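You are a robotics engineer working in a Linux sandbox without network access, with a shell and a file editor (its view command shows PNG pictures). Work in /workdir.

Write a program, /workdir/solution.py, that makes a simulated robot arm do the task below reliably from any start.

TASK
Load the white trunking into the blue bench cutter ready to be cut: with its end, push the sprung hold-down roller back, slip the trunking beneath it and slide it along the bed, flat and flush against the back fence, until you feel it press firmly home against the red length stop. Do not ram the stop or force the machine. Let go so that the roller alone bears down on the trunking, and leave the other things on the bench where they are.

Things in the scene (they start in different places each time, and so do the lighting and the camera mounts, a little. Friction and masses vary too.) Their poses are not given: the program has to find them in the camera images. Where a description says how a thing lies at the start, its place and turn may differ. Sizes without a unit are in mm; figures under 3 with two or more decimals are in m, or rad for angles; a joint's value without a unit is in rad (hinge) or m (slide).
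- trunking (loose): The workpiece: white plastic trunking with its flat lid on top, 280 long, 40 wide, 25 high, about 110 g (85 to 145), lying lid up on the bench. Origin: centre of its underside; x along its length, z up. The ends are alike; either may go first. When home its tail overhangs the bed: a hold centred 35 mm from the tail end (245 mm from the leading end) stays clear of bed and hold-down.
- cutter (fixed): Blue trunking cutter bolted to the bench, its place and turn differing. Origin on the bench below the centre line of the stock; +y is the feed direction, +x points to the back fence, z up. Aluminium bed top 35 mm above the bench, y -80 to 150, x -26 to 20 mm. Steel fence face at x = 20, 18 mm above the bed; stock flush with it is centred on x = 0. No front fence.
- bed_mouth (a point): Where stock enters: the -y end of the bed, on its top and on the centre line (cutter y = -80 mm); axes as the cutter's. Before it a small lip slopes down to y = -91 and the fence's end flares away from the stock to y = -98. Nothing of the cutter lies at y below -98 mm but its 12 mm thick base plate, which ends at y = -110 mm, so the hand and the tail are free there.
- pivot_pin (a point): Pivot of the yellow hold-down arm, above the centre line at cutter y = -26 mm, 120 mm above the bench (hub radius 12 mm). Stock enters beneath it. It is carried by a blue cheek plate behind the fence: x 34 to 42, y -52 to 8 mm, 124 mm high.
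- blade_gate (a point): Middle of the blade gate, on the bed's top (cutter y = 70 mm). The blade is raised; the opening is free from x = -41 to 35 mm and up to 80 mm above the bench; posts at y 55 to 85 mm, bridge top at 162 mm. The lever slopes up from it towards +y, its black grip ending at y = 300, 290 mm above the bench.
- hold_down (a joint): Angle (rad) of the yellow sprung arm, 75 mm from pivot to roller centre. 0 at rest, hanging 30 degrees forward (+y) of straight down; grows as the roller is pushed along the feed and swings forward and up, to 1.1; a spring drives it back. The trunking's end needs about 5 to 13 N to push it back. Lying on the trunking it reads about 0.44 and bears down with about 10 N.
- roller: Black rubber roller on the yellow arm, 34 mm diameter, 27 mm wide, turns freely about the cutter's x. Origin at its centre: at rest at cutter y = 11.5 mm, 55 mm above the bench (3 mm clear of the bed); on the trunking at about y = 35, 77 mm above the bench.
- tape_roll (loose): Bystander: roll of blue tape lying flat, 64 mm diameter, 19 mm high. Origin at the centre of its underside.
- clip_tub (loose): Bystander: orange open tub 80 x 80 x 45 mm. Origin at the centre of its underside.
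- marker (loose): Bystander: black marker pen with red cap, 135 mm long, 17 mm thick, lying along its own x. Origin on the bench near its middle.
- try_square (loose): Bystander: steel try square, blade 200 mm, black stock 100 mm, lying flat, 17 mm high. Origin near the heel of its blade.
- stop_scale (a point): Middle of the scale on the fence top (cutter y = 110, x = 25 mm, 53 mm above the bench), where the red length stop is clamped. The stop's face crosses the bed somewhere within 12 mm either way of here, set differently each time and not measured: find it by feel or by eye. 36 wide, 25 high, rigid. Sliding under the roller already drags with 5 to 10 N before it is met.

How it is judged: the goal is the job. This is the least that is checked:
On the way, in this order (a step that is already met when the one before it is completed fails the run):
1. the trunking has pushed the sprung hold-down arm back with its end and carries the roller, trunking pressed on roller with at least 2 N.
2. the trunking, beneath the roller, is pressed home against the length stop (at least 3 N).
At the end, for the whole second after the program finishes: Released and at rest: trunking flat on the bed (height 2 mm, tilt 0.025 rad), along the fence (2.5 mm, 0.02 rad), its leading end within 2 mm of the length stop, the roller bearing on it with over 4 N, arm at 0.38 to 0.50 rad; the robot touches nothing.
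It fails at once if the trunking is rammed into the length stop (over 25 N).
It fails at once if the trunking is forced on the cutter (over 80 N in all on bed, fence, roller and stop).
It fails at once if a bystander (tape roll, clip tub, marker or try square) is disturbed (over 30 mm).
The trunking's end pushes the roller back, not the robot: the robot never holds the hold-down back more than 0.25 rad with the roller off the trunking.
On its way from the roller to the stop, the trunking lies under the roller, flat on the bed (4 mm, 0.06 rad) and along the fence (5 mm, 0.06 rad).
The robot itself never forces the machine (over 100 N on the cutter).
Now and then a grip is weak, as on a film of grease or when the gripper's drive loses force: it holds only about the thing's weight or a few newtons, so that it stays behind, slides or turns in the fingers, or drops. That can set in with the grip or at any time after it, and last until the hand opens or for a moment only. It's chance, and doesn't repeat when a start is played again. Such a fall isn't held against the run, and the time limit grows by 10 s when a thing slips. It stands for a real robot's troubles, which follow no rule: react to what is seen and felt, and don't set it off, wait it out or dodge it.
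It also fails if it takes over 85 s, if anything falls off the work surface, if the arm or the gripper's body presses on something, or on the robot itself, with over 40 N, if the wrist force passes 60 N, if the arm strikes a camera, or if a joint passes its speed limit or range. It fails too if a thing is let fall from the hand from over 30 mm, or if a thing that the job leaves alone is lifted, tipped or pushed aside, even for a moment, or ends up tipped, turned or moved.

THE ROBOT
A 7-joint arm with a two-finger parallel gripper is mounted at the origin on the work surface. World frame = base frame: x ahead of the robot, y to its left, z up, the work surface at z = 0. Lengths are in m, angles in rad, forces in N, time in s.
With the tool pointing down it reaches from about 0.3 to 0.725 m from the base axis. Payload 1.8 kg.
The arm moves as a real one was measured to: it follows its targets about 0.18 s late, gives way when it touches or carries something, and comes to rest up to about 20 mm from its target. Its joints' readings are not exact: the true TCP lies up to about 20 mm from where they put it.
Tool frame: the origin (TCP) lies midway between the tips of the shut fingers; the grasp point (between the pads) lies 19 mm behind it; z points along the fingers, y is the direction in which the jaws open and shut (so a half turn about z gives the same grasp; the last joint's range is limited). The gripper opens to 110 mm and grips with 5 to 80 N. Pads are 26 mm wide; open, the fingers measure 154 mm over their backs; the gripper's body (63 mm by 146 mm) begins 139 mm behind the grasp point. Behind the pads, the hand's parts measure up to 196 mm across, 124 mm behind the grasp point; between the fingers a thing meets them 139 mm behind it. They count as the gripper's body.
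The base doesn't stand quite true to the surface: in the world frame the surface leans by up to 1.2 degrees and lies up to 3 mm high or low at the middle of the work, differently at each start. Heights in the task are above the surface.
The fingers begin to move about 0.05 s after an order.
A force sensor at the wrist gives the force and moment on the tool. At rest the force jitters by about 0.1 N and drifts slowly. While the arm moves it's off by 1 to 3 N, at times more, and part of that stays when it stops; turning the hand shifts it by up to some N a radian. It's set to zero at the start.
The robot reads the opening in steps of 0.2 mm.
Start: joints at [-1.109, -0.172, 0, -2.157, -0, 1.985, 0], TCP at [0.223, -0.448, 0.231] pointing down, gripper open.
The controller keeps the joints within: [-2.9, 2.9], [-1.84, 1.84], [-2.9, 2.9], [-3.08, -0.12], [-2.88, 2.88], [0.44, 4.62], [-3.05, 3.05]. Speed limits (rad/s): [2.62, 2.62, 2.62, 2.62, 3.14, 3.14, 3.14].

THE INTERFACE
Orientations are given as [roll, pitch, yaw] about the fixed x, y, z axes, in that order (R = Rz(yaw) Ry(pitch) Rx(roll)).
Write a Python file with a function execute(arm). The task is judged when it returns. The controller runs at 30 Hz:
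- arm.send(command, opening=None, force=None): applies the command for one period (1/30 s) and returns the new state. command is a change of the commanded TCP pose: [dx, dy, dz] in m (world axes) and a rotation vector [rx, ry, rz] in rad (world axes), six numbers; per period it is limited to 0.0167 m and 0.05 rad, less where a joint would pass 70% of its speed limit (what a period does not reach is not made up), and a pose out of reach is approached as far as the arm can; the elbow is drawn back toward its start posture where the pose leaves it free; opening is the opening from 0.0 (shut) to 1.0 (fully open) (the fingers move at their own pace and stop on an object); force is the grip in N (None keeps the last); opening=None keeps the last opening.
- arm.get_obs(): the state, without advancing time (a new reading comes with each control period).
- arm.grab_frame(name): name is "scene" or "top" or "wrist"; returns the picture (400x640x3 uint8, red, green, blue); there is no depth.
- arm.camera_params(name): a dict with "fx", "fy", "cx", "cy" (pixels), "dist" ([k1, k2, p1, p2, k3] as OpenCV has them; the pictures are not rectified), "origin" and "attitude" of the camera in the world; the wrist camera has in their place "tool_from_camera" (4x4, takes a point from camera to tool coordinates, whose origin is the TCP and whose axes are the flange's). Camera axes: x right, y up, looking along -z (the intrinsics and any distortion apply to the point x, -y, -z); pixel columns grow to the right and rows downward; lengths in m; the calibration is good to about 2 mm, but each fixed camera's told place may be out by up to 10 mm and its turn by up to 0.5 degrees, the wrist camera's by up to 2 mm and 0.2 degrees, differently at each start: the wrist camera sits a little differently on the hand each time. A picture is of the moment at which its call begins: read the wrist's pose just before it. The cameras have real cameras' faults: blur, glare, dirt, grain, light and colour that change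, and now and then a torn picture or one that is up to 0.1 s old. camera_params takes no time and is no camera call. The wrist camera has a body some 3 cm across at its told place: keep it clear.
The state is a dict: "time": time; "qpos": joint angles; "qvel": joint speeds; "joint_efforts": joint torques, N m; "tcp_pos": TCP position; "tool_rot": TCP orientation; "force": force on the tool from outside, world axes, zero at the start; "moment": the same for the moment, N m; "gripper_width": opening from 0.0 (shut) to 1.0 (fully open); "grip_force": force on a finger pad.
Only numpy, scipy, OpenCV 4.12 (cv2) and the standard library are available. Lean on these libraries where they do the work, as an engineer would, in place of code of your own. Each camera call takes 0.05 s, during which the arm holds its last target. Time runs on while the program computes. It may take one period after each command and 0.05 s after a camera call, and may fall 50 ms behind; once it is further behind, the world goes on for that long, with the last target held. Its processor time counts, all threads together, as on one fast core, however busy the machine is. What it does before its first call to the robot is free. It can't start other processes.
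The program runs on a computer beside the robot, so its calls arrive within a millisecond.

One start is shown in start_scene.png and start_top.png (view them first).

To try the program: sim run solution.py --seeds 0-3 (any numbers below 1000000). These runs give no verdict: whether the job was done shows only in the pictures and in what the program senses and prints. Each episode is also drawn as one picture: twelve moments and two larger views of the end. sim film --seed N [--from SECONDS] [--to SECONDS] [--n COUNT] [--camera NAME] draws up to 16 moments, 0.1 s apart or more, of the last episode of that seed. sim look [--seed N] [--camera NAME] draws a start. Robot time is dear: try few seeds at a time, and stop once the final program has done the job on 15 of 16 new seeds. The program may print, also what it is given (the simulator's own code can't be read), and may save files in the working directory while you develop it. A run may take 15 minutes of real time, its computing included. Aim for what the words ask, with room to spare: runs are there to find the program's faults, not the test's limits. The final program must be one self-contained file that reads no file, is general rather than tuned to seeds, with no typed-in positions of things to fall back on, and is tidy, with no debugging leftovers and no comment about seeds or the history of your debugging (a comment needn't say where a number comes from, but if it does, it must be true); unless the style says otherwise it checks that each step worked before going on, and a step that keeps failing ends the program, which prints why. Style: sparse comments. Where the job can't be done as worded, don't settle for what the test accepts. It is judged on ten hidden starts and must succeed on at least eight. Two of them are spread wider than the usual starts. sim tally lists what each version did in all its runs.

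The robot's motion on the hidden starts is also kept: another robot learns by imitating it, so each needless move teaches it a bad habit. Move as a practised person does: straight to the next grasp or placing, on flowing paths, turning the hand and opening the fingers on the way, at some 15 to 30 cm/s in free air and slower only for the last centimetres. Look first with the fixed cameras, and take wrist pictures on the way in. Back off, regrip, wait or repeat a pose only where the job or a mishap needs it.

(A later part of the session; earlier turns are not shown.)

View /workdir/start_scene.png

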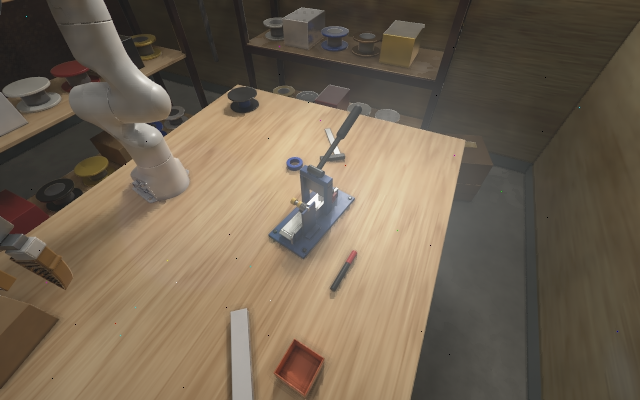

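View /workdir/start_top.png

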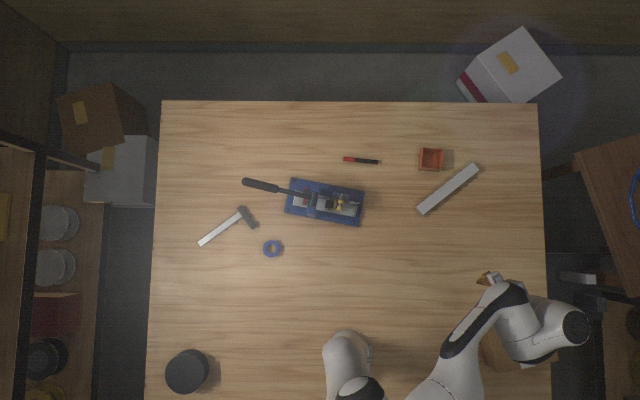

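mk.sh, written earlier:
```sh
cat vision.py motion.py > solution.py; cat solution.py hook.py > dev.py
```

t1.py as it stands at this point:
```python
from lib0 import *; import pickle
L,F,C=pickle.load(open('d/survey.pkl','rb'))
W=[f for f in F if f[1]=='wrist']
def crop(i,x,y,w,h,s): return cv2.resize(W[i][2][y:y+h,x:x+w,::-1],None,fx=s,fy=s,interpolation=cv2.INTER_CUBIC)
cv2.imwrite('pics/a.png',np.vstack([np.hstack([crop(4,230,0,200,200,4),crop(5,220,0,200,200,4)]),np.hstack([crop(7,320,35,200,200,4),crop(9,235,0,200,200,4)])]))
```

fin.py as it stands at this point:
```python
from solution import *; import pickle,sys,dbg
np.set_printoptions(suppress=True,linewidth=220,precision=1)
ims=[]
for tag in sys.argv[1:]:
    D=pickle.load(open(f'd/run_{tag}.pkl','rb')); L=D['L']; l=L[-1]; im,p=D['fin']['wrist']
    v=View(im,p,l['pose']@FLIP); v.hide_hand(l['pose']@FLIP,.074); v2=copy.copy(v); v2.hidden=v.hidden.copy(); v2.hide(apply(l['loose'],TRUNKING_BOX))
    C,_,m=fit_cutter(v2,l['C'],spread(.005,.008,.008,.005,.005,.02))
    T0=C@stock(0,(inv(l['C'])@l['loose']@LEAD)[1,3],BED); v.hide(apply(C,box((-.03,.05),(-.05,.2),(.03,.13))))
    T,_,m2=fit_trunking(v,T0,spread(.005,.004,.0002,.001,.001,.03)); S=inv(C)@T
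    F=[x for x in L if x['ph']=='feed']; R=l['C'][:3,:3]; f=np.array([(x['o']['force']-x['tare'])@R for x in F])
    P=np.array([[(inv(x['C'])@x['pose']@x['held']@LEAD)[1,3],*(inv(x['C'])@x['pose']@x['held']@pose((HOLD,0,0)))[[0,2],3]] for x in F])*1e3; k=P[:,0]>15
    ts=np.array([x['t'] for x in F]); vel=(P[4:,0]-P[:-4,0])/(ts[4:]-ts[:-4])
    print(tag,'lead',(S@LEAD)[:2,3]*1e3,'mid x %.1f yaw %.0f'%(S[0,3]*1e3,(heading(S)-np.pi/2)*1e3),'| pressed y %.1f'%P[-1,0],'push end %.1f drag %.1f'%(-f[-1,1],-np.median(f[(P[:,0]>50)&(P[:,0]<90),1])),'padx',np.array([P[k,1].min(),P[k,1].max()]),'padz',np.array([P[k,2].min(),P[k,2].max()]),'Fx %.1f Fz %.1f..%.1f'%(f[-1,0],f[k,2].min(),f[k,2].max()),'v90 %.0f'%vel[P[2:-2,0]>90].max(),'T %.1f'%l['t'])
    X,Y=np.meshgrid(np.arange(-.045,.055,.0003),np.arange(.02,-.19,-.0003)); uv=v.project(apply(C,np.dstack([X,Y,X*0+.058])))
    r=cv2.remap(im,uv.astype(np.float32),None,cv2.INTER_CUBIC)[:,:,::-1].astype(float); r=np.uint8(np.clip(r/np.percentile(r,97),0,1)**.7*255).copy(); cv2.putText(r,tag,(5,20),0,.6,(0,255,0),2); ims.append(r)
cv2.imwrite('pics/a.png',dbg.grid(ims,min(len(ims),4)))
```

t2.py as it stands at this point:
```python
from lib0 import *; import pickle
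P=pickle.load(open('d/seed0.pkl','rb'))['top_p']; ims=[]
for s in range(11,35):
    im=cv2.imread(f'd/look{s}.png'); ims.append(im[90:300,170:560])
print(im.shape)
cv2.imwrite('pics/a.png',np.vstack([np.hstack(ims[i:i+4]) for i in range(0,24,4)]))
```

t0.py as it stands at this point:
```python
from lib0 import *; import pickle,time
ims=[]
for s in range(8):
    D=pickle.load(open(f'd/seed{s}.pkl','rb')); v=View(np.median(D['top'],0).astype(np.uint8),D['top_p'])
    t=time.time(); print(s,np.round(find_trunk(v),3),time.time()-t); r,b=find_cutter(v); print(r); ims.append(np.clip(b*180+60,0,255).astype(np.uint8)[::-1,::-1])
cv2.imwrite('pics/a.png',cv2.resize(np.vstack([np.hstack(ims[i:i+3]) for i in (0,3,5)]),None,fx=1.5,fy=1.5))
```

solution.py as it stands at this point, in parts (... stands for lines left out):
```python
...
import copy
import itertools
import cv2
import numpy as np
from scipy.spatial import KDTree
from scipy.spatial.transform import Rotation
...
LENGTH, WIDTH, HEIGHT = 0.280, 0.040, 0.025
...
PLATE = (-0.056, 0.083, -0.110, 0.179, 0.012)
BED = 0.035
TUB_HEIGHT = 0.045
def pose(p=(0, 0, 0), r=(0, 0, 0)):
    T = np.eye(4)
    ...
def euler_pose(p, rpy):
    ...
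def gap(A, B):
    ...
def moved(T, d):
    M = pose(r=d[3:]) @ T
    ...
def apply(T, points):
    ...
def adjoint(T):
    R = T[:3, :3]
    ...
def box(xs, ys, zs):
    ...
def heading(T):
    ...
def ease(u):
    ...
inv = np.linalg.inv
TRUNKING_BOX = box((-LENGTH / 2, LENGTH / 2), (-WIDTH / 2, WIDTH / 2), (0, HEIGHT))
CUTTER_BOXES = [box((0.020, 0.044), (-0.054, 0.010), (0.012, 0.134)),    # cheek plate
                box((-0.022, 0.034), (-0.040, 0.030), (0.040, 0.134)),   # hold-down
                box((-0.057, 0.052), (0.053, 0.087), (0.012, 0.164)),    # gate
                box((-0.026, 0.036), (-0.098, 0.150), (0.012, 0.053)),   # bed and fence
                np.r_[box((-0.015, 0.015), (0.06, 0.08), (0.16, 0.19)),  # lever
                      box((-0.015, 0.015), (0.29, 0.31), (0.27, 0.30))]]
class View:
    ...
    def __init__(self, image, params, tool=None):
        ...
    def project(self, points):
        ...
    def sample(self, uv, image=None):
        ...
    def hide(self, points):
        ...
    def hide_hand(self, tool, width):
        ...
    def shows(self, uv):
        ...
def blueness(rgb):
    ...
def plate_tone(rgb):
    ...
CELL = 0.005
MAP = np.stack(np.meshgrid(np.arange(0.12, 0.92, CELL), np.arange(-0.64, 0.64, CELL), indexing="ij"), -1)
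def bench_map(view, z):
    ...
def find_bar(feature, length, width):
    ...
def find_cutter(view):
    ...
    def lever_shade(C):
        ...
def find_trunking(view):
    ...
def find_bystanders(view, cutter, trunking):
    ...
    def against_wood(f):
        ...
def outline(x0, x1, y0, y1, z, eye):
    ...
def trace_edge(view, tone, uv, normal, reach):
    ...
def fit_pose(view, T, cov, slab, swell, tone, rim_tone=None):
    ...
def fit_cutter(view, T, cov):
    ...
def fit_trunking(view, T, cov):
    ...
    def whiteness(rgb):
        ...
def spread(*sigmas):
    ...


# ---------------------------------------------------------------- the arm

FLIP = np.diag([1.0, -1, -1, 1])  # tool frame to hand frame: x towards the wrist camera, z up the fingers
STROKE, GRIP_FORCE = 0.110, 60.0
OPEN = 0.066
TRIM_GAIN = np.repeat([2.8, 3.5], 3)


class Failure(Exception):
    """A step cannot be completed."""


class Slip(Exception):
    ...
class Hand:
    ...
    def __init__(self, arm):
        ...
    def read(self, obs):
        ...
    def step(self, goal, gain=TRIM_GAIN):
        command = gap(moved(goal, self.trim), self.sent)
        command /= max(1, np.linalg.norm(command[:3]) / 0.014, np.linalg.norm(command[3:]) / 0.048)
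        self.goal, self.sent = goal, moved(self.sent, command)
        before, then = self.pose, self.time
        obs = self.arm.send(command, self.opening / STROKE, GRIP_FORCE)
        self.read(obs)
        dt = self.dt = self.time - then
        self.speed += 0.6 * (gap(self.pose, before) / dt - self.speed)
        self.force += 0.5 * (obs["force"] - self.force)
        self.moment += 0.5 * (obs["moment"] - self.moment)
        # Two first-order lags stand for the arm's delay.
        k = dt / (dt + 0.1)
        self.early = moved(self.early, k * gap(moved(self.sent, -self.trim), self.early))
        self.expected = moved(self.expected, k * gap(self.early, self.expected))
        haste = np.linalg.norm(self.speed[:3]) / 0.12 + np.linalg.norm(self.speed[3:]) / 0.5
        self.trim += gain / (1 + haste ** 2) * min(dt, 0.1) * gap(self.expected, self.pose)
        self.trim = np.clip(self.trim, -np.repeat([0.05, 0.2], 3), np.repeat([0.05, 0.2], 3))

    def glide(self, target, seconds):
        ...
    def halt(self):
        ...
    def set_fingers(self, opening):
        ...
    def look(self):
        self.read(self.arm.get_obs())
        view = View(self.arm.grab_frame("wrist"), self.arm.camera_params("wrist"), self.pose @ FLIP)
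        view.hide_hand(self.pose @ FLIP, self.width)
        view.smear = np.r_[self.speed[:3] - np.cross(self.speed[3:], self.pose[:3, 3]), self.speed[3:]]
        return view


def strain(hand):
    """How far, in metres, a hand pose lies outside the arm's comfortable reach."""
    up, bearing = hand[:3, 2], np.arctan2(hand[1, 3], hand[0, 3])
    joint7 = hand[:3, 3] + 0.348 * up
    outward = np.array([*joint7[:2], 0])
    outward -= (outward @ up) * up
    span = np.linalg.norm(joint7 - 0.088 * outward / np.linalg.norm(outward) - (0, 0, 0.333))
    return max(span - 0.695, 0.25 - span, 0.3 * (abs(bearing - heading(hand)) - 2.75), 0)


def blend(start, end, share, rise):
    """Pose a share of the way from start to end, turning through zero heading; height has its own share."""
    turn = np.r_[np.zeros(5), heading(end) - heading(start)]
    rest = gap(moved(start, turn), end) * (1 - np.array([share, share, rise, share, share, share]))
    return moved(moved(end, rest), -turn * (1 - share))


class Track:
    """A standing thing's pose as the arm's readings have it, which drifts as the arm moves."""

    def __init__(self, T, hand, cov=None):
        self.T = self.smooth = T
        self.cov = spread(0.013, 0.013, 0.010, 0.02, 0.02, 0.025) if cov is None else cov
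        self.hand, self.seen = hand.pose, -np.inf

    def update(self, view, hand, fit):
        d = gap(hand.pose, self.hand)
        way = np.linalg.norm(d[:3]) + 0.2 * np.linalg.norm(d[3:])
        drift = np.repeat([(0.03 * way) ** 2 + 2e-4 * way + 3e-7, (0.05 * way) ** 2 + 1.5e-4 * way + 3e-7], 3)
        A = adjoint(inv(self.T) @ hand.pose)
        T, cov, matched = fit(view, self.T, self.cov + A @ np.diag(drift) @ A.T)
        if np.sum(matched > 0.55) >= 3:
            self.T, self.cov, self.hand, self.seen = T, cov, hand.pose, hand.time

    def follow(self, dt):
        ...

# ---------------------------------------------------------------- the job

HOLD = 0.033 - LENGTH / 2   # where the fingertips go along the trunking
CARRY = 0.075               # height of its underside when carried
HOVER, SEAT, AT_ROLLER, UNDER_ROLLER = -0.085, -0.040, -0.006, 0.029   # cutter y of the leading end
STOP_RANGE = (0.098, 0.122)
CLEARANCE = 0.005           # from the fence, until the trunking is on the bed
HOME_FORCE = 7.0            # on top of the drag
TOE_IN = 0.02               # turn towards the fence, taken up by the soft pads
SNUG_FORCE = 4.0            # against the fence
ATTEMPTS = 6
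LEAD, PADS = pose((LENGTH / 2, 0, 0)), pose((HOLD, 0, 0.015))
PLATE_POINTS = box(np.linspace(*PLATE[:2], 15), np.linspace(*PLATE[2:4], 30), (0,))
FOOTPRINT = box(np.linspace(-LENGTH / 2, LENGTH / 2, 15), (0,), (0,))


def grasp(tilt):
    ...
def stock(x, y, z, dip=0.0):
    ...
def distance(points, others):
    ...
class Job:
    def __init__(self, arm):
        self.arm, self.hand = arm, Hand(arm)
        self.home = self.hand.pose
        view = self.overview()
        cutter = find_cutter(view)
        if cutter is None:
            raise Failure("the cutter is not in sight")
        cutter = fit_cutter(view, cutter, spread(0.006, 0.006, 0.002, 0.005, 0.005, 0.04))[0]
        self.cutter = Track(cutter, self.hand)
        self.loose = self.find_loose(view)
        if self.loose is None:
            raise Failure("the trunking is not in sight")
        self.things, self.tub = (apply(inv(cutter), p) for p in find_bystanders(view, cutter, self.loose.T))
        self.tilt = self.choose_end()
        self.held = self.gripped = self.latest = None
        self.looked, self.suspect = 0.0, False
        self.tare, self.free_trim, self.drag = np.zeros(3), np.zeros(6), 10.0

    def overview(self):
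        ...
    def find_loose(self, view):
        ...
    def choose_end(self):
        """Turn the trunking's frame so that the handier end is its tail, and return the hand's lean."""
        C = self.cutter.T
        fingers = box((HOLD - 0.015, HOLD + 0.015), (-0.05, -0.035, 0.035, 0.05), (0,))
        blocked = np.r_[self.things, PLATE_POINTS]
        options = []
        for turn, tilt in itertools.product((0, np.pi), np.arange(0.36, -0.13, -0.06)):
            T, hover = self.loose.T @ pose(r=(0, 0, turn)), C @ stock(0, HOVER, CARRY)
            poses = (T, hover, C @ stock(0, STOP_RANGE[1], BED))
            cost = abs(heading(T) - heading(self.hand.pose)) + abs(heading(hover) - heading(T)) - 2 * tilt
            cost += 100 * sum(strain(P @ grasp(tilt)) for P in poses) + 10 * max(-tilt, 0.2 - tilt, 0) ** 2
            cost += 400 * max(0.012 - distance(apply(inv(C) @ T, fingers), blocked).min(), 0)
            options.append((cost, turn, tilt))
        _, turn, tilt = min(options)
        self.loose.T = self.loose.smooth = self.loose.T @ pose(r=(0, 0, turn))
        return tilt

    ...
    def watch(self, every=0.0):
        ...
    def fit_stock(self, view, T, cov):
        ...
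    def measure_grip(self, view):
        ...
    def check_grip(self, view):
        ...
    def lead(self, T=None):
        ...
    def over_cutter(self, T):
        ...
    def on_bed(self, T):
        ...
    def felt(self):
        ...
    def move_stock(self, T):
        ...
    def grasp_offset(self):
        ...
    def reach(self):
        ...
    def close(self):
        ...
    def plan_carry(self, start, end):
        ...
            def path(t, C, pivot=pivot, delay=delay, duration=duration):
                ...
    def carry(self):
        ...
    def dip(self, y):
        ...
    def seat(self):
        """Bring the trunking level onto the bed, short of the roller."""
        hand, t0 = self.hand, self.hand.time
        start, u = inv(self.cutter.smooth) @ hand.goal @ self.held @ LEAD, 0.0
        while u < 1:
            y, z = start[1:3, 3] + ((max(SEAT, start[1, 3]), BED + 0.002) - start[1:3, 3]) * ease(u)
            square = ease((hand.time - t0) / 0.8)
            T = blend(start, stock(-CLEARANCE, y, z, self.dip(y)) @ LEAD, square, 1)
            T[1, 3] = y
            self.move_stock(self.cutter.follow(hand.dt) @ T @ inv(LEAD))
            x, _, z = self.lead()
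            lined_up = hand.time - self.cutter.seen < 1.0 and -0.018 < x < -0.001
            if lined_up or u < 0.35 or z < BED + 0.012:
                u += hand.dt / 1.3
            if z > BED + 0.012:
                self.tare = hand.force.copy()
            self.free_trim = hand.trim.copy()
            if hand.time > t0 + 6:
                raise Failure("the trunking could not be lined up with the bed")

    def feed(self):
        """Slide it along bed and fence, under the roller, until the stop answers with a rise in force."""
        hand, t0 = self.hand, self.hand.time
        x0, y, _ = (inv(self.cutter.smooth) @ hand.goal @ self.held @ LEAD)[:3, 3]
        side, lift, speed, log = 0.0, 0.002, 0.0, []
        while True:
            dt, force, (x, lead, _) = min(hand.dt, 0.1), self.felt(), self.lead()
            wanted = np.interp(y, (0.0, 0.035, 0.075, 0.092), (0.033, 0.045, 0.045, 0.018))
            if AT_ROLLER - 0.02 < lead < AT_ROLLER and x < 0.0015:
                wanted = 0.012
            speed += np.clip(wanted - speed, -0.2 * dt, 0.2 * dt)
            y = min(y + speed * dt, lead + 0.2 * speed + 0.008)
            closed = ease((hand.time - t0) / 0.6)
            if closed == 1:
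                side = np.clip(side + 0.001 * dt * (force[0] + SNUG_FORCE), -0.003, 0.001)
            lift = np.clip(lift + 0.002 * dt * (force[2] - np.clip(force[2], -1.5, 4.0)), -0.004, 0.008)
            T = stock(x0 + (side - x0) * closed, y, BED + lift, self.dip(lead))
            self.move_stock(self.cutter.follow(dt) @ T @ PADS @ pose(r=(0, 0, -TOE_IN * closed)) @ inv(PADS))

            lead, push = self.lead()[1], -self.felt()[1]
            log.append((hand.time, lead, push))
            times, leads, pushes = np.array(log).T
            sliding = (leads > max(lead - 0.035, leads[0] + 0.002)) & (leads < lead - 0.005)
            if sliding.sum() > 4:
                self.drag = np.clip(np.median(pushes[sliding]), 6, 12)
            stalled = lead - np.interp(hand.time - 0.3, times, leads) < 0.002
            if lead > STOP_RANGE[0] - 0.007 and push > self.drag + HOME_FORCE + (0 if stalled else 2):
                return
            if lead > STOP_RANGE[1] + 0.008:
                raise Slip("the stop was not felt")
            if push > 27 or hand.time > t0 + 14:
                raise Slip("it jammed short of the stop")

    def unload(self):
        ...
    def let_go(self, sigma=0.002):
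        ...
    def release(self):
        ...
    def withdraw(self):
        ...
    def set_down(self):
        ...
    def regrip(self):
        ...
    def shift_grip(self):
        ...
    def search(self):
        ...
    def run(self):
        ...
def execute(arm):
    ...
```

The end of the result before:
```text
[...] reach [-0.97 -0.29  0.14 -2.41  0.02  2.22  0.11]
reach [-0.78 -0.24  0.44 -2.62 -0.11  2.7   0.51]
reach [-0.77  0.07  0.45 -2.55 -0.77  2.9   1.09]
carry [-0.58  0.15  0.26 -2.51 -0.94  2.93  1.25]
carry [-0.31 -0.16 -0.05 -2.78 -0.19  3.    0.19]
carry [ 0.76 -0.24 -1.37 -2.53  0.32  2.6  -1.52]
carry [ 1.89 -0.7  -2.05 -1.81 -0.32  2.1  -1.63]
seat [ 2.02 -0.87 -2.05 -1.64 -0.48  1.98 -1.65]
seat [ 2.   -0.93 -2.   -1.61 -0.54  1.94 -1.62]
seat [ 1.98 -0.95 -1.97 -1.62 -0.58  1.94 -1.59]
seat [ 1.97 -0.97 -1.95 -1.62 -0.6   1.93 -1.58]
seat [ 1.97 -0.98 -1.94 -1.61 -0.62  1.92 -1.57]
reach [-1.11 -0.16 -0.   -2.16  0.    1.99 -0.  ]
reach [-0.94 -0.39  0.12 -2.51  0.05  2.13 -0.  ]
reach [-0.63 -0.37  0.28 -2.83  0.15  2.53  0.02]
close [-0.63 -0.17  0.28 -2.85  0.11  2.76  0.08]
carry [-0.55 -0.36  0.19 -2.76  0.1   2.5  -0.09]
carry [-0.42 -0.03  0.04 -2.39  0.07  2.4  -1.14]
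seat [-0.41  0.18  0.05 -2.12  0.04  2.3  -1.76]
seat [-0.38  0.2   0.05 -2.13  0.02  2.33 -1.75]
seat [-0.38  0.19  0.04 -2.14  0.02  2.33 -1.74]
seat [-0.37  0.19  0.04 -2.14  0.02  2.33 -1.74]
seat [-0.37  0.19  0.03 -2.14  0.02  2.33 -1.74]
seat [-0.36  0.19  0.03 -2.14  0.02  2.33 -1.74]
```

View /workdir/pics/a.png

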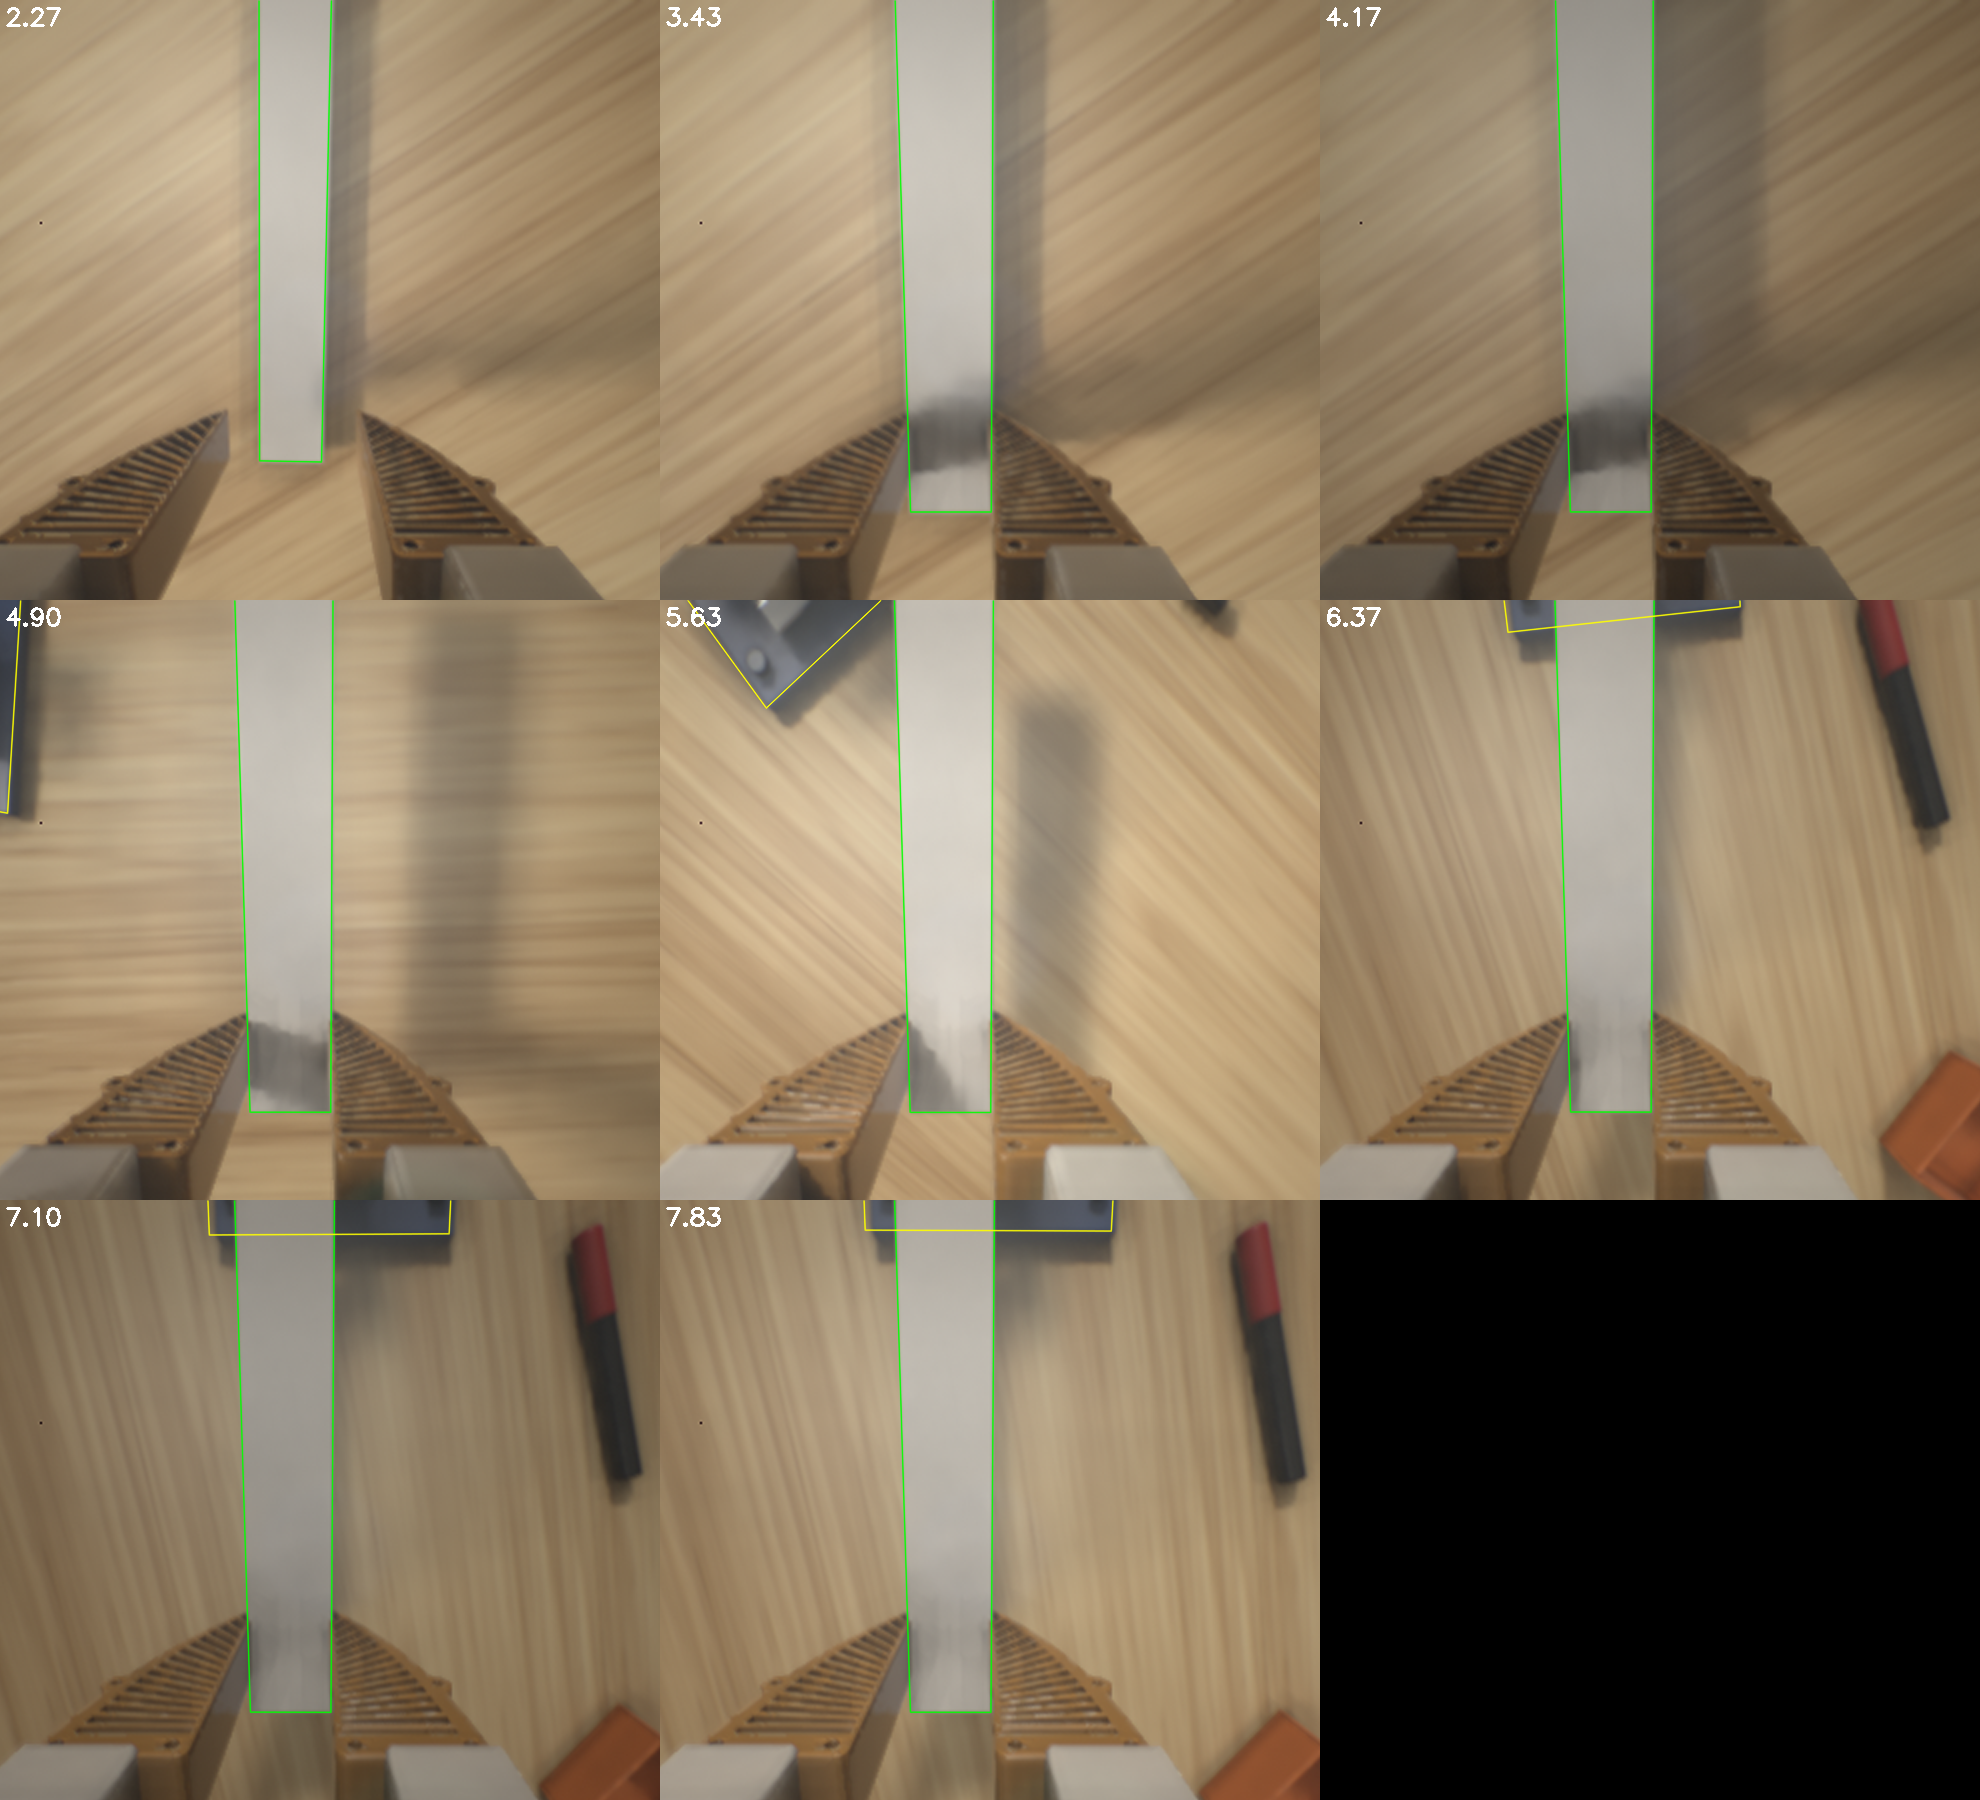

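```bash
cd /workdir; cat > ik.py <<'E'
from solution import *
A=[0,0,0,.0825,-.0825,0,.088];Dd=[.333,0,.316,0,.384,0,0];AL=np.array([0,-1,1,1,-1,1,1])*np.pi/2
PRE=[pose(r=(AL[i],0,0))@pose((A[i],0,Dd[i])) for i in range(7)]
Q0=np.array([-1.109,-.172,0,-2.157,0,1.985,0]); LO=np.array([-2.9,-1.84,-2.9,-3.08,-2.88,.44,-3.05]); HI=np.array([2.9,1.84,2.9,-.12,2.88,4.62,3.05]); VM=np.array([2.62]*4+[3.14]*3)
def fk(q):
    T=np.eye(4); Z=[];P=[]
    for i in range(7):
        c,s=np.cos(q[i]),np.sin(q[i]); T=T@PRE[i]@np.array([[c,-s,0,0],[s,c,0,0],[0,0,1,0],[0,0,0,1]]); Z.append(T[:3,2]);P.append(T[:3,3])
    T=T@pose((0,0,.3483))@FLIP; Z=np.array(Z); return T,np.r_[np.cross(Z,T[:3,3]-np.array(P)).T,Z.T]
def step(q,d,k):
    T,J=fk(q); G=moved(T,d); Jp=J.T@inv(J@J.T+1e-4*np.eye(6)); n=q+Jp@d+k*(np.eye(7)-np.linalg.pinv(J)@J)@(Q0-q)
    T,J=fk(n); n=np.clip(n+J.T@np.linalg.solve(J@J.T+1e-4*np.eye(6),gap(G,T)),LO,HI)
    r=np.max(abs(n-q)/(VM*.7/30)); return q+(n-q)/max(r,1),r
if __name__=='__main__':
  import pickle; np.set_printoptions(precision=2,suppress=True)
  for tag in ('552_742','598_514','survey'):
    if tag=='survey': L=[dict(sent=T@FLIP,o=o) for o,T in pickle.load(open('d/survey.pkl','rb'))[0]]
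    else: L=pickle.load(open(f'd/run_{tag}.pkl','rb'))['L']
    for k in (0,.01,.03,.06,.1,.2,.4):
        q=Q0.copy(); Q=[]
        for a,b in zip(L,L[1:]): q,r=step(q,gap(b['sent'],a['sent']),k); Q.append(q)
        M=np.array([l['o']['qpos'] for l in L]); Q=np.array(Q); print(tag,k,np.sqrt(((Q[:-4]-M[5:])**2).mean(0)),abs(Q[:,2]).max().round(2),abs(M[:,2]).max().round(2))
E
python3 ik.py; sed -i 's/^for tag in sys.argv\[1:\]:/for tag in sys.argv[1:]:\n  try:/; s/^cv2.imwrite/  except Exception as e: print(tag,"no result",repr(e))\ncv2.imwrite/' fin.py; python3 fin.py 546_547 598_514
```

View /workdir/pics/a.png

```text
552_742 0 [1.38 1.08 1.17 0.15 0.75 0.08 0.44] 0.74 2.06
552_742 0.01 [1.64 1.07 1.51 0.14 0.52 0.07 0.35] 0.75 2.06
552_742 0.03 [1.82 1.1  1.74 0.13 0.37 0.05 0.26] 0.73 2.06
552_742 0.06 [1.89 1.11 1.83 0.11 0.33 0.04 0.22] 0.67 2.06
552_742 0.1 [1.92 1.11 1.87 0.11 0.32 0.04 0.19] 0.66 2.06
552_742 0.2 [1.94 1.11 1.89 0.1  0.32 0.04 0.18] 0.68 2.06
552_742 0.4 [1.95 1.11 1.9  0.1  0.33 0.04 0.17] 0.7 2.06
598_514 0 [0.25 0.04 0.27 0.04 0.17 0.04 0.07] 0.56 0.45
598_514 0.01 [0.25 0.04 0.3  0.05 0.15 0.04 0.13] 0.67 0.45
598_514 0.03 [0.38 0.06 0.46 0.05 0.25 0.04 0.19] 0.79 0.45
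598_514 0.06 [0.42 0.06 0.5  0.05 0.28 0.04 0.2 ] 0.8 0.45
598_514 0.1 [0.43 0.06 0.52 0.05 0.28 0.04 0.2 ] 0.8 0.45
598_514 0.2 [0.45 0.06 0.54 0.05 0.29 0.04 0.21] 0.8 0.45
598_514 0.4 [0.46 0.07 0.55 0.05 0.29 0.04 0.21] 0.8 0.45
survey 0 [0.28 1.29 0.39 1.55 1.22 1.09 1.73] 0.94 0.86
survey 0.01 [0.27 0.06 0.31 0.07 0.15 0.06 0.09] 1.02 0.86
survey 0.03 [1.57 1.27 1.25 0.06 0.88 0.14 0.52] 1.95 0.86
survey 0.06 [1.57 1.27 1.23 0.07 0.86 0.14 0.49] 1.83 0.86
survey 0.1 [1.56 1.27 1.22 0.06 0.84 0.13 0.48] 1.9 0.86
survey 0.2 [0.4  0.17 0.42 0.33 0.27 0.24 0.38] 1.11 0.86
survey 0.4 [0.42 0.17 0.45 0.32 0.29 0.24 0.39] 0.93 0.86
546_547 lead [  0.3 116.1] mid x -1.1 yaw -10 | pressed y 116.7 push end 20.2 drag 14.1 padx [-2.5 -0.3] padz [35.4 37. ] Fx -4.3 Fz -1.2..3.2 v90 30 T 14.7
598_514 lead [ 1.5 98.7] mid x -0.0 yaw -11 | pressed y 98.8 push end 17.7 drag 10.3 padx [-2.9  2.1] padz [38.4 39.9] Fx -4.8 Fz -2.0..7.5 v90 35 T 15.3
```

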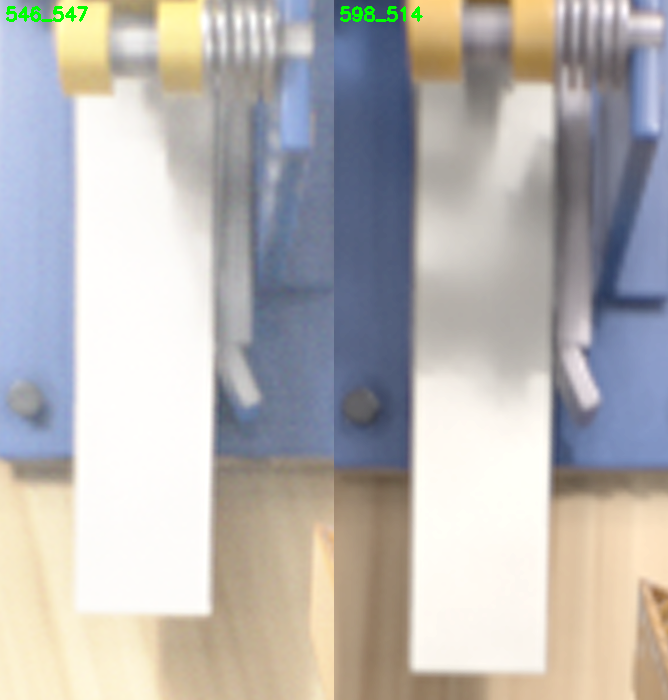

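```bash
cd /workdir; python3 - <<'E'
s=open('motion.py').read()
a=s.index("def strain"); b=s.index("def blend")
s=s[:a]+'''def strain(hand):
    """How far, in metres, a hand pose lies outside the arm's comfortable reach."""
    up, bearing = hand[:3, 2], np.arctan2(hand[1, 3], hand[0, 3])
    joint7 = hand[:3, 3] + 0.348 * up
    outward = np.array([*joint7[:2], 0]) / np.linalg.norm(joint7[:2])
    back = outward - (outward @ up) * up
    wrist = joint7 - 0.088 * back / np.linalg.norm(back) - (0, 0, 0.333)
    span = np.linalg.norm(wrist)
    # A hand nearly in line with the forearm makes the elbow swing about.
    forearm = np.arccos(wrist[2] / -span) - np.arccos(min((span ** 2 + 0.0476) / (0.786 * span), 1)) - 0.212
    bend = forearm + outward @ up
    return max(span - 0.695, 0.235 - span, 0.1 * (0.3 - bend), 0.3 * (abs(bearing - heading(hand)) - 2.75), 0)


'''+s[b:]
s=s.replace("np.clip(self.trim, -np.repeat([0.05, 0.2], 3), np.repeat([0.05, 0.2], 3))","np.clip(self.trim, -TRIM_LIMIT, TRIM_LIMIT)").replace("TRIM_GAIN = np.repeat([2.8, 3.5], 3)","TRIM_GAIN, TRIM_LIMIT = np.repeat([2.8, 3.5], 3), np.repeat([0.09, 0.6], 3)")
s=s.replace('''            poses = (T, hover, C @ stock(0, STOP_RANGE[1], BED))
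''','''            poses = (T, blend(T, hover, 0.3, 1), hover, C @ stock(0, STOP_RANGE[1], BED))
''').replace("np.arange(0.36, -0.13, -0.06)","np.arange(0.36, -0.05, -0.04)")
s=s.replace('''        if np.sum(matched > 0.55) >= 3:
            self.T, self.cov, self.hand''','''        sides = matched > 0.55
        if sides.sum() >= 3 or self.seen > 0 and sides[::2].any() and sides[1::2].any() and self.corners:
            self.T, self.cov, self.hand''')
s=s.replace("def __init__(self, T, hand, cov=None):\n        self.T = self.smooth = T","def __init__(self, T, hand, cov=None, corners=False):\n        self.T = self.smooth = T\n        self.corners = corners  # whether one corner in view is enough")
s=s.replace("self.seen > 0 and sides[::2].any() and sides[1::2].any() and self.corners","self.corners and sides[::2].any() and sides[1::2].any()")
s=s.replace("Track(cutter, self.hand)","Track(cutter, self.hand, corners=True)")
s=s.replace("CLEARANCE = 0.005 ","CLEARANCE = 0.006 ").replace("TOE_IN = 0.02  ","TOE_IN = 0.016 ").replace("SNUG_FORCE = 4.0","SNUG_FORCE = 3.0").replace("HOME_FORCE = 7.0","HOME_FORCE = 6.0")
s=s.replace("np.clip(np.median(pushes[sliding]), 6, 12)","np.clip(np.median(pushes[sliding]), 7, 13.5)").replace("(0 if stalled else 2)","(0 if stalled else 2.5)")
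s=s.replace('''            y, z = start[1:3, 3] + ((max(SEAT, start[1, 3]), BED + 0.002) - start[1:3, 3]) * ease(u)
''','''            y = start[1, 3] + max(SEAT - start[1, 3], 0) * ease((hand.time - t0) / 1.3)
            z = start[2, 3] + (BED + 0.002 - start[2, 3]) * ease(u)
''').replace("self.cutter.seen < 1.0 and -0.018 < x","self.cutter.seen < 1.5 and -0.02 < x")
open('motion.py','w').write(s)
E
sh mk.sh; cat > t7.py <<'E'
from ik import *; import pickle,sys,os
np.set_printoptions(precision=2,suppress=True,linewidth=200)
if not os.path.exists('d/lay.pkl'):
  P0=pickle.load(open('d/seed0.pkl','rb'))['top_p']; lay=[]
  for s in list(range(8))+list(range(10,35)):
    if s<8: D=pickle.load(open(f'd/seed{s}.pkl','rb')); v=View(np.median(D['top'],0).astype(np.uint8),D['top_p'])
    else: v=View(cv2.imread(f'd/look{s}.png')[:,:,::-1].copy(),P0)
    C=find_cutter(v); T=find_trunking(v); lay.append((s,C,T,*find_bystanders(v,C,T)))
  pickle.dump(lay,open('d/lay.pkl','wb'))
for s,C,T,th,tub in pickle.load(open('d/lay.pkl','rb')):
    j=Job.__new__(Job); j.hand=type('H',(),{})(); j.hand.pose=fk(Q0)[0]; j.cutter=Track(C,j.hand); j.loose=Track(T,j.hand); j.things,j.tub=apply(inv(C),th),apply(inv(C),tub)
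    j.tilt=j.choose_end(); T=j.loose.T; g=grasp(j.tilt); j.held=inv(g)
    G=[blend(j.hand.pose,T@g,ease(t/.66),ease(t)) for t in np.linspace(0,1,100)]+[T@g]*10
    path,dur=j.plan_carry(inv(C)@T,stock(-.006,HOVER,CARRY)); W=[path(t,C) for t in np.arange(0,dur,.036)]; G+=[w@g for w in W]
    G+=[C@stock(0,y,np.interp(y,(HOVER,SEAT),(CARRY,BED)))@g for y in np.linspace(HOVER,.12,80)]
    o=''
    for k in (.01,.04):
        q=Q0.copy(); Q=[];R=[]
        for a,b in zip(G,G[1:]): q,r=step(q,gap(b,a),k); Q.append(q);R.append(r)
        Q=np.array(Q); o+=' | q3 %.2f r %.2f q4 %.2f %.2f q6 %.2f q7 %.2f'%(abs(Q[:,2]).max(),max(R),Q[:,3].min(),Q[:,3].max(),Q[:,5].max(),Q[:,6].min())
    pts=np.vstack([apply(inv(C)@w,FOOTPRINT) for w in W]); tall=box((-.02,0,.02,.04),np.linspace(-.05,.15,21),(0,))
    print('%2d tilt %.2f head %5.2f dur %.1f piv %5.2f'%(s,j.tilt,heading(T),dur,path.__defaults__[0][0,3]),o,'| tall %.3f tub %.3f th %.3f'%(distance(pts,tall).min(),distance(pts,j.tub).min(),distance(pts,j.things).min()))
E
python3 t7.py
```

```text
 0 tilt 0.16 head -0.28 dur 2.5 piv -0.02  | q3 0.50 r 0.53 q4 -2.57 -2.12 q6 2.81 q7 -2.06 | q3 0.60 r 0.52 q4 -2.57 -2.12 q6 2.81 q7 -2.04 | tall 0.036 tub 0.021 th 0.021
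 1 tilt 0.20 head -0.70 dur 3.8 piv  0.14  | q3 0.63 r 0.70 q4 -2.74 -1.70 q6 2.80 q7 -2.05 | q3 0.82 r 0.71 q4 -2.74 -1.70 q6 2.81 q7 -1.96 | tall 0.036 tub 0.099 th 0.055
 2 tilt 0.12 head -0.56 dur 3.0 piv -0.02  | q3 0.50 r 0.57 q4 -2.95 -2.06 q6 2.84 q7 -1.87 | q3 0.70 r 0.58 q4 -2.95 -2.06 q6 2.84 q7 -1.83 | tall 0.036 tub 0.130 th 0.094
 3 tilt 0.12 head -0.56 dur 3.3 piv  0.14  | q3 0.54 r 0.56 q4 -2.64 -1.47 q6 2.79 q7 -2.08 | q3 0.65 r 0.56 q4 -2.64 -1.47 q6 2.79 q7 -2.03 | tall 0.036 tub 0.010 th 0.010
 4 tilt 0.12 head -0.49 dur 2.8 piv -0.11  | q3 0.56 r 0.58 q4 -2.79 -2.16 q6 2.82 q7 -1.77 | q3 0.59 r 0.59 q4 -2.79 -2.16 q6 2.82 q7 -1.78 | tall 0.035 tub 0.090 th 0.057
 5 tilt 0.36 head  1.05 dur 1.6 piv -0.11  | q3 0.73 r 0.77 q4 -2.25 -1.53 q6 2.38 q7 -2.16 | q3 0.79 r 0.76 q4 -2.25 -1.54 q6 2.38 q7 -2.12 | tall 0.036 tub 0.100 th 0.100
 6 tilt 0.36 head  0.98 dur 1.3 piv -0.11  | q3 0.64 r 0.75 q4 -2.38 -1.95 q6 2.37 q7 -2.23 | q3 0.79 r 0.76 q4 -2.38 -1.95 q6 2.38 q7 -2.18 | tall 0.036 tub 0.142 th 0.142
 7 tilt 0.28 head -1.33 dur 4.2 piv -0.02  | q3 0.52 r 0.78 q4 -2.85 -2.16 q6 2.81 q7 -2.14 | q3 0.51 r 0.81 q4 -2.85 -2.16 q6 2.81 q7 -2.17 | tall 0.036 tub 0.004 th 0.004
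10 tilt 0.12 head -0.91 dur 3.6 piv -0.11  | q3 0.50 r 0.56 q4 -2.72 -2.09 q6 2.81 q7 -2.14 | q3 0.59 r 0.56 q4 -2.72 -2.09 q6 2.81 q7 -2.12 | tall 0.035 tub 0.048 th 0.048
11 tilt 0.16 head -0.77 dur 3.2 piv -0.02  | q3 0.56 r 0.60 q4 -2.55 -2.02 q6 2.81 q7 -1.88 | q3 0.69 r 0.61 q4 -2.56 -2.02 q6 2.81 q7 -1.86 | tall 0.036 tub 0.001 th 0.001
12 tilt 0.20 head  0.21 dur 2.3 piv -0.11  | q3 0.39 r 0.38 q4 -2.73 -2.16 q6 2.81 q7 -2.03 | q3 0.40 r 0.38 q4 -2.73 -2.16 q6 2.81 q7 -2.03 | tall 0.036 tub 0.177 th 0.084
13 tilt 0.16 head -0.77 dur 3.4 piv  0.06  | q3 0.56 r 0.73 q4 -2.67 -1.80 q6 2.77 q7 -2.06 | q3 0.69 r 0.74 q4 -2.67 -1.80 q6 2.78 q7 -2.00 | tall 0.036 tub 0.033 th 0.033
14 tilt 0.36 head  1.54 dur 1.3 piv -0.11  | q3 0.71 r 0.82 q4 -2.27 -1.32 q6 2.24 q7 -2.19 | q3 0.78 r 0.82 q4 -2.27 -1.32 q6 2.24 q7 -2.14 | tall 0.036 tub 0.041 th 0.041
15 tilt 0.08 head -1.05 dur 3.7 piv -0.02  | q3 0.60 r 0.58 q4 -2.92 -2.16 q6 2.75 q7 -2.00 | q3 0.58 r 0.58 q4 -2.92 -2.16 q6 2.75 q7 -2.01 | tall 0.035 tub 0.146 th 0.139
16 tilt 0.16 head  0.07 dur 2.3 piv -0.11  | q3 0.45 r 0.46 q4 -2.71 -2.16 q6 2.81 q7 -2.10 | q3 0.48 r 0.46 q4 -2.71 -2.16 q6 2.81 q7 -2.10 | tall 0.036 tub 0.127 th 0.097
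17 tilt 0.12 head -0.77 dur 3.4 piv -0.02  | q3 0.64 r 0.62 q4 -2.94 -2.16 q6 2.80 q7 -2.05 | q3 0.60 r 0.63 q4 -2.95 -2.16 q6 2.81 q7 -2.04 | tall 0.035 tub 0.126 th 0.105
18 tilt 0.36 head  1.05 dur 1.7 piv -0.11  | q3 0.60 r 0.71 q4 -2.49 -1.81 q6 2.42 q7 -2.15 | q3 0.79 r 0.71 q4 -2.49 -1.81 q6 2.45 q7 -2.11 | tall 0.036 tub 0.155 th 0.155
19 tilt 0.20 head  0.07 dur 2.6 piv -0.11  | q3 0.48 r 0.35 q4 -2.73 -2.16 q6 2.78 q7 -1.90 | q3 0.60 r 0.35 q4 -2.73 -2.16 q6 2.78 q7 -1.91 | tall 0.036 tub 0.094 th 0.094
20 tilt 0.24 head  0.07 dur 2.4 piv -0.11  | q3 0.54 r 0.39 q4 -2.81 -1.98 q6 2.78 q7 -2.14 | q3 0.81 r 0.39 q4 -2.81 -1.98 q6 2.78 q7 -2.09 | tall 0.036 tub 0.103 th 0.103
21 tilt 0.24 head -0.84 dur 3.3 piv -0.02  | q3 0.51 r 0.86 q4 -2.60 -2.16 q6 2.78 q7 -2.11 | q3 0.62 r 0.87 q4 -2.60 -2.16 q6 2.80 q7 -2.10 | tall 0.035 tub 0.013 th 0.013
22 tilt 0.20 head -0.84 dur 3.8 piv -0.02  | q3 0.65 r 0.61 q4 -2.50 -1.46 q6 2.82 q7 -1.96 | q3 0.71 r 0.61 q4 -2.50 -1.46 q6 2.82 q7 -1.93 | tall 0.036 tub 0.001 th 0.001
23 tilt 0.16 head -0.35 dur 2.7 piv -0.02  | q3 0.59 r 0.61 q4 -2.55 -1.91 q6 2.82 q7 -1.85 | q3 0.70 r 0.61 q4 -2.55 -1.91 q6 2.82 q7 -1.82 | tall 0.036 tub 0.071 th 0.055
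24 tilt 0.36 head  0.98 dur 1.7 piv -0.11  | q3 0.69 r 0.74 q4 -2.43 -2.01 q6 2.40 q7 -2.26 | q3 0.69 r 0.74 q4 -2.43 -2.01 q6 2.40 q7 -2.24 | tall 0.036 tub 0.072 th 0.072
25 tilt 0.12 head -0.07 dur 2.5 piv  0.06  | q3 0.55 r 0.59 q4 -2.66 -1.90 q6 2.79 q7 -2.10 | q3 0.69 r 0.59 q4 -2.66 -1.90 q6 2.79 q7 -2.06 | tall 0.036 tub 0.132 th 0.080
26 tilt 0.24 head -1.19 dur 4.3 piv  0.06  | q3 0.66 r 0.73 q4 -2.90 -1.68 q6 2.78 q7 -2.23 | q3 0.79 r 0.74 q4 -2.90 -1.68 q6 2.79 q7 -2.10 | tall 0.036 tub 0.034 th 0.034
27 tilt 0.36 head  1.75 dur 1.3 piv -0.11  | q3 0.61 r 0.92 q4 -2.28 -1.28 q6 2.21 q7 -2.46 | q3 0.69 r 0.92 q4 -2.28 -1.28 q6 2.21 q7 -2.41 | tall 0.036 tub 0.073 th 0.073
28 tilt 0.20 head -0.77 dur 3.2 piv  0.06  | q3 0.80 r 0.76 q4 -2.82 -2.16 q6 2.76 q7 -1.90 | q3 0.76 r 0.78 q4 -2.82 -2.16 q6 2.77 q7 -1.88 | tall 0.036 tub 0.049 th 0.026
29 tilt 0.12 head -0.49 dur 3.0 piv -0.02  | q3 0.49 r 0.56 q4 -2.85 -1.92 q6 2.84 q7 -2.09 | q3 0.67 r 0.56 q4 -2.85 -1.92 q6 2.84 q7 -2.04 | tall 0.036 tub 0.072 th 0.072
30 tilt 0.36 head  1.26 dur 1.3 piv -0.11  | q3 0.70 r 0.85 q4 -2.25 -1.67 q6 2.27 q7 -2.32 | q3 0.78 r 0.85 q4 -2.26 -1.67 q6 2.27 q7 -2.27 | tall 0.036 tub 0.199 th 0.139
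31 tilt 0.36 head  1.05 dur 1.4 piv -0.11  | q3 0.61 r 0.75 q4 -2.41 -1.87 q6 2.29 q7 -2.39 | q3 0.63 r 0.75 q4 -2.41 -1.88 q6 2.29 q7 -2.34 | tall 0.036 tub 0.124 th 0.111
32 tilt 0.16 head -0.98 dur 3.7 piv -0.02  | q3 0.61 r 0.65 q4 -2.69 -1.92 q6 2.78 q7 -1.90 | q3 0.72 r 0.66 q4 -2.69 -1.92 q6 2.78 q7 -1.85 | tall 0.036 tub 0.098 th 0.041
33 tilt 0.16 head  0.00 dur 2.3 piv -0.02  | q3 0.52 r 0.59 q4 -2.55 -2.16 q6 2.80 q7 -2.10 | q3 0.57 r 0.59 q4 -2.55 -2.16 q6 2.80 q7 -2.10 | tall 0.035 tub 0.183 th 0.040
34 tilt 0.36 head  1.33 dur 1.7 piv -0.11  | q3 0.66 r 0.87 q4 -2.24 -1.27 q6 2.22 q7 -2.35 | q3 0.74 r 0.87 q4 -2.24 -1.27 q6 2.22 q7 -2.30 | tall 0.036 tub 0.048 th 0.048
```

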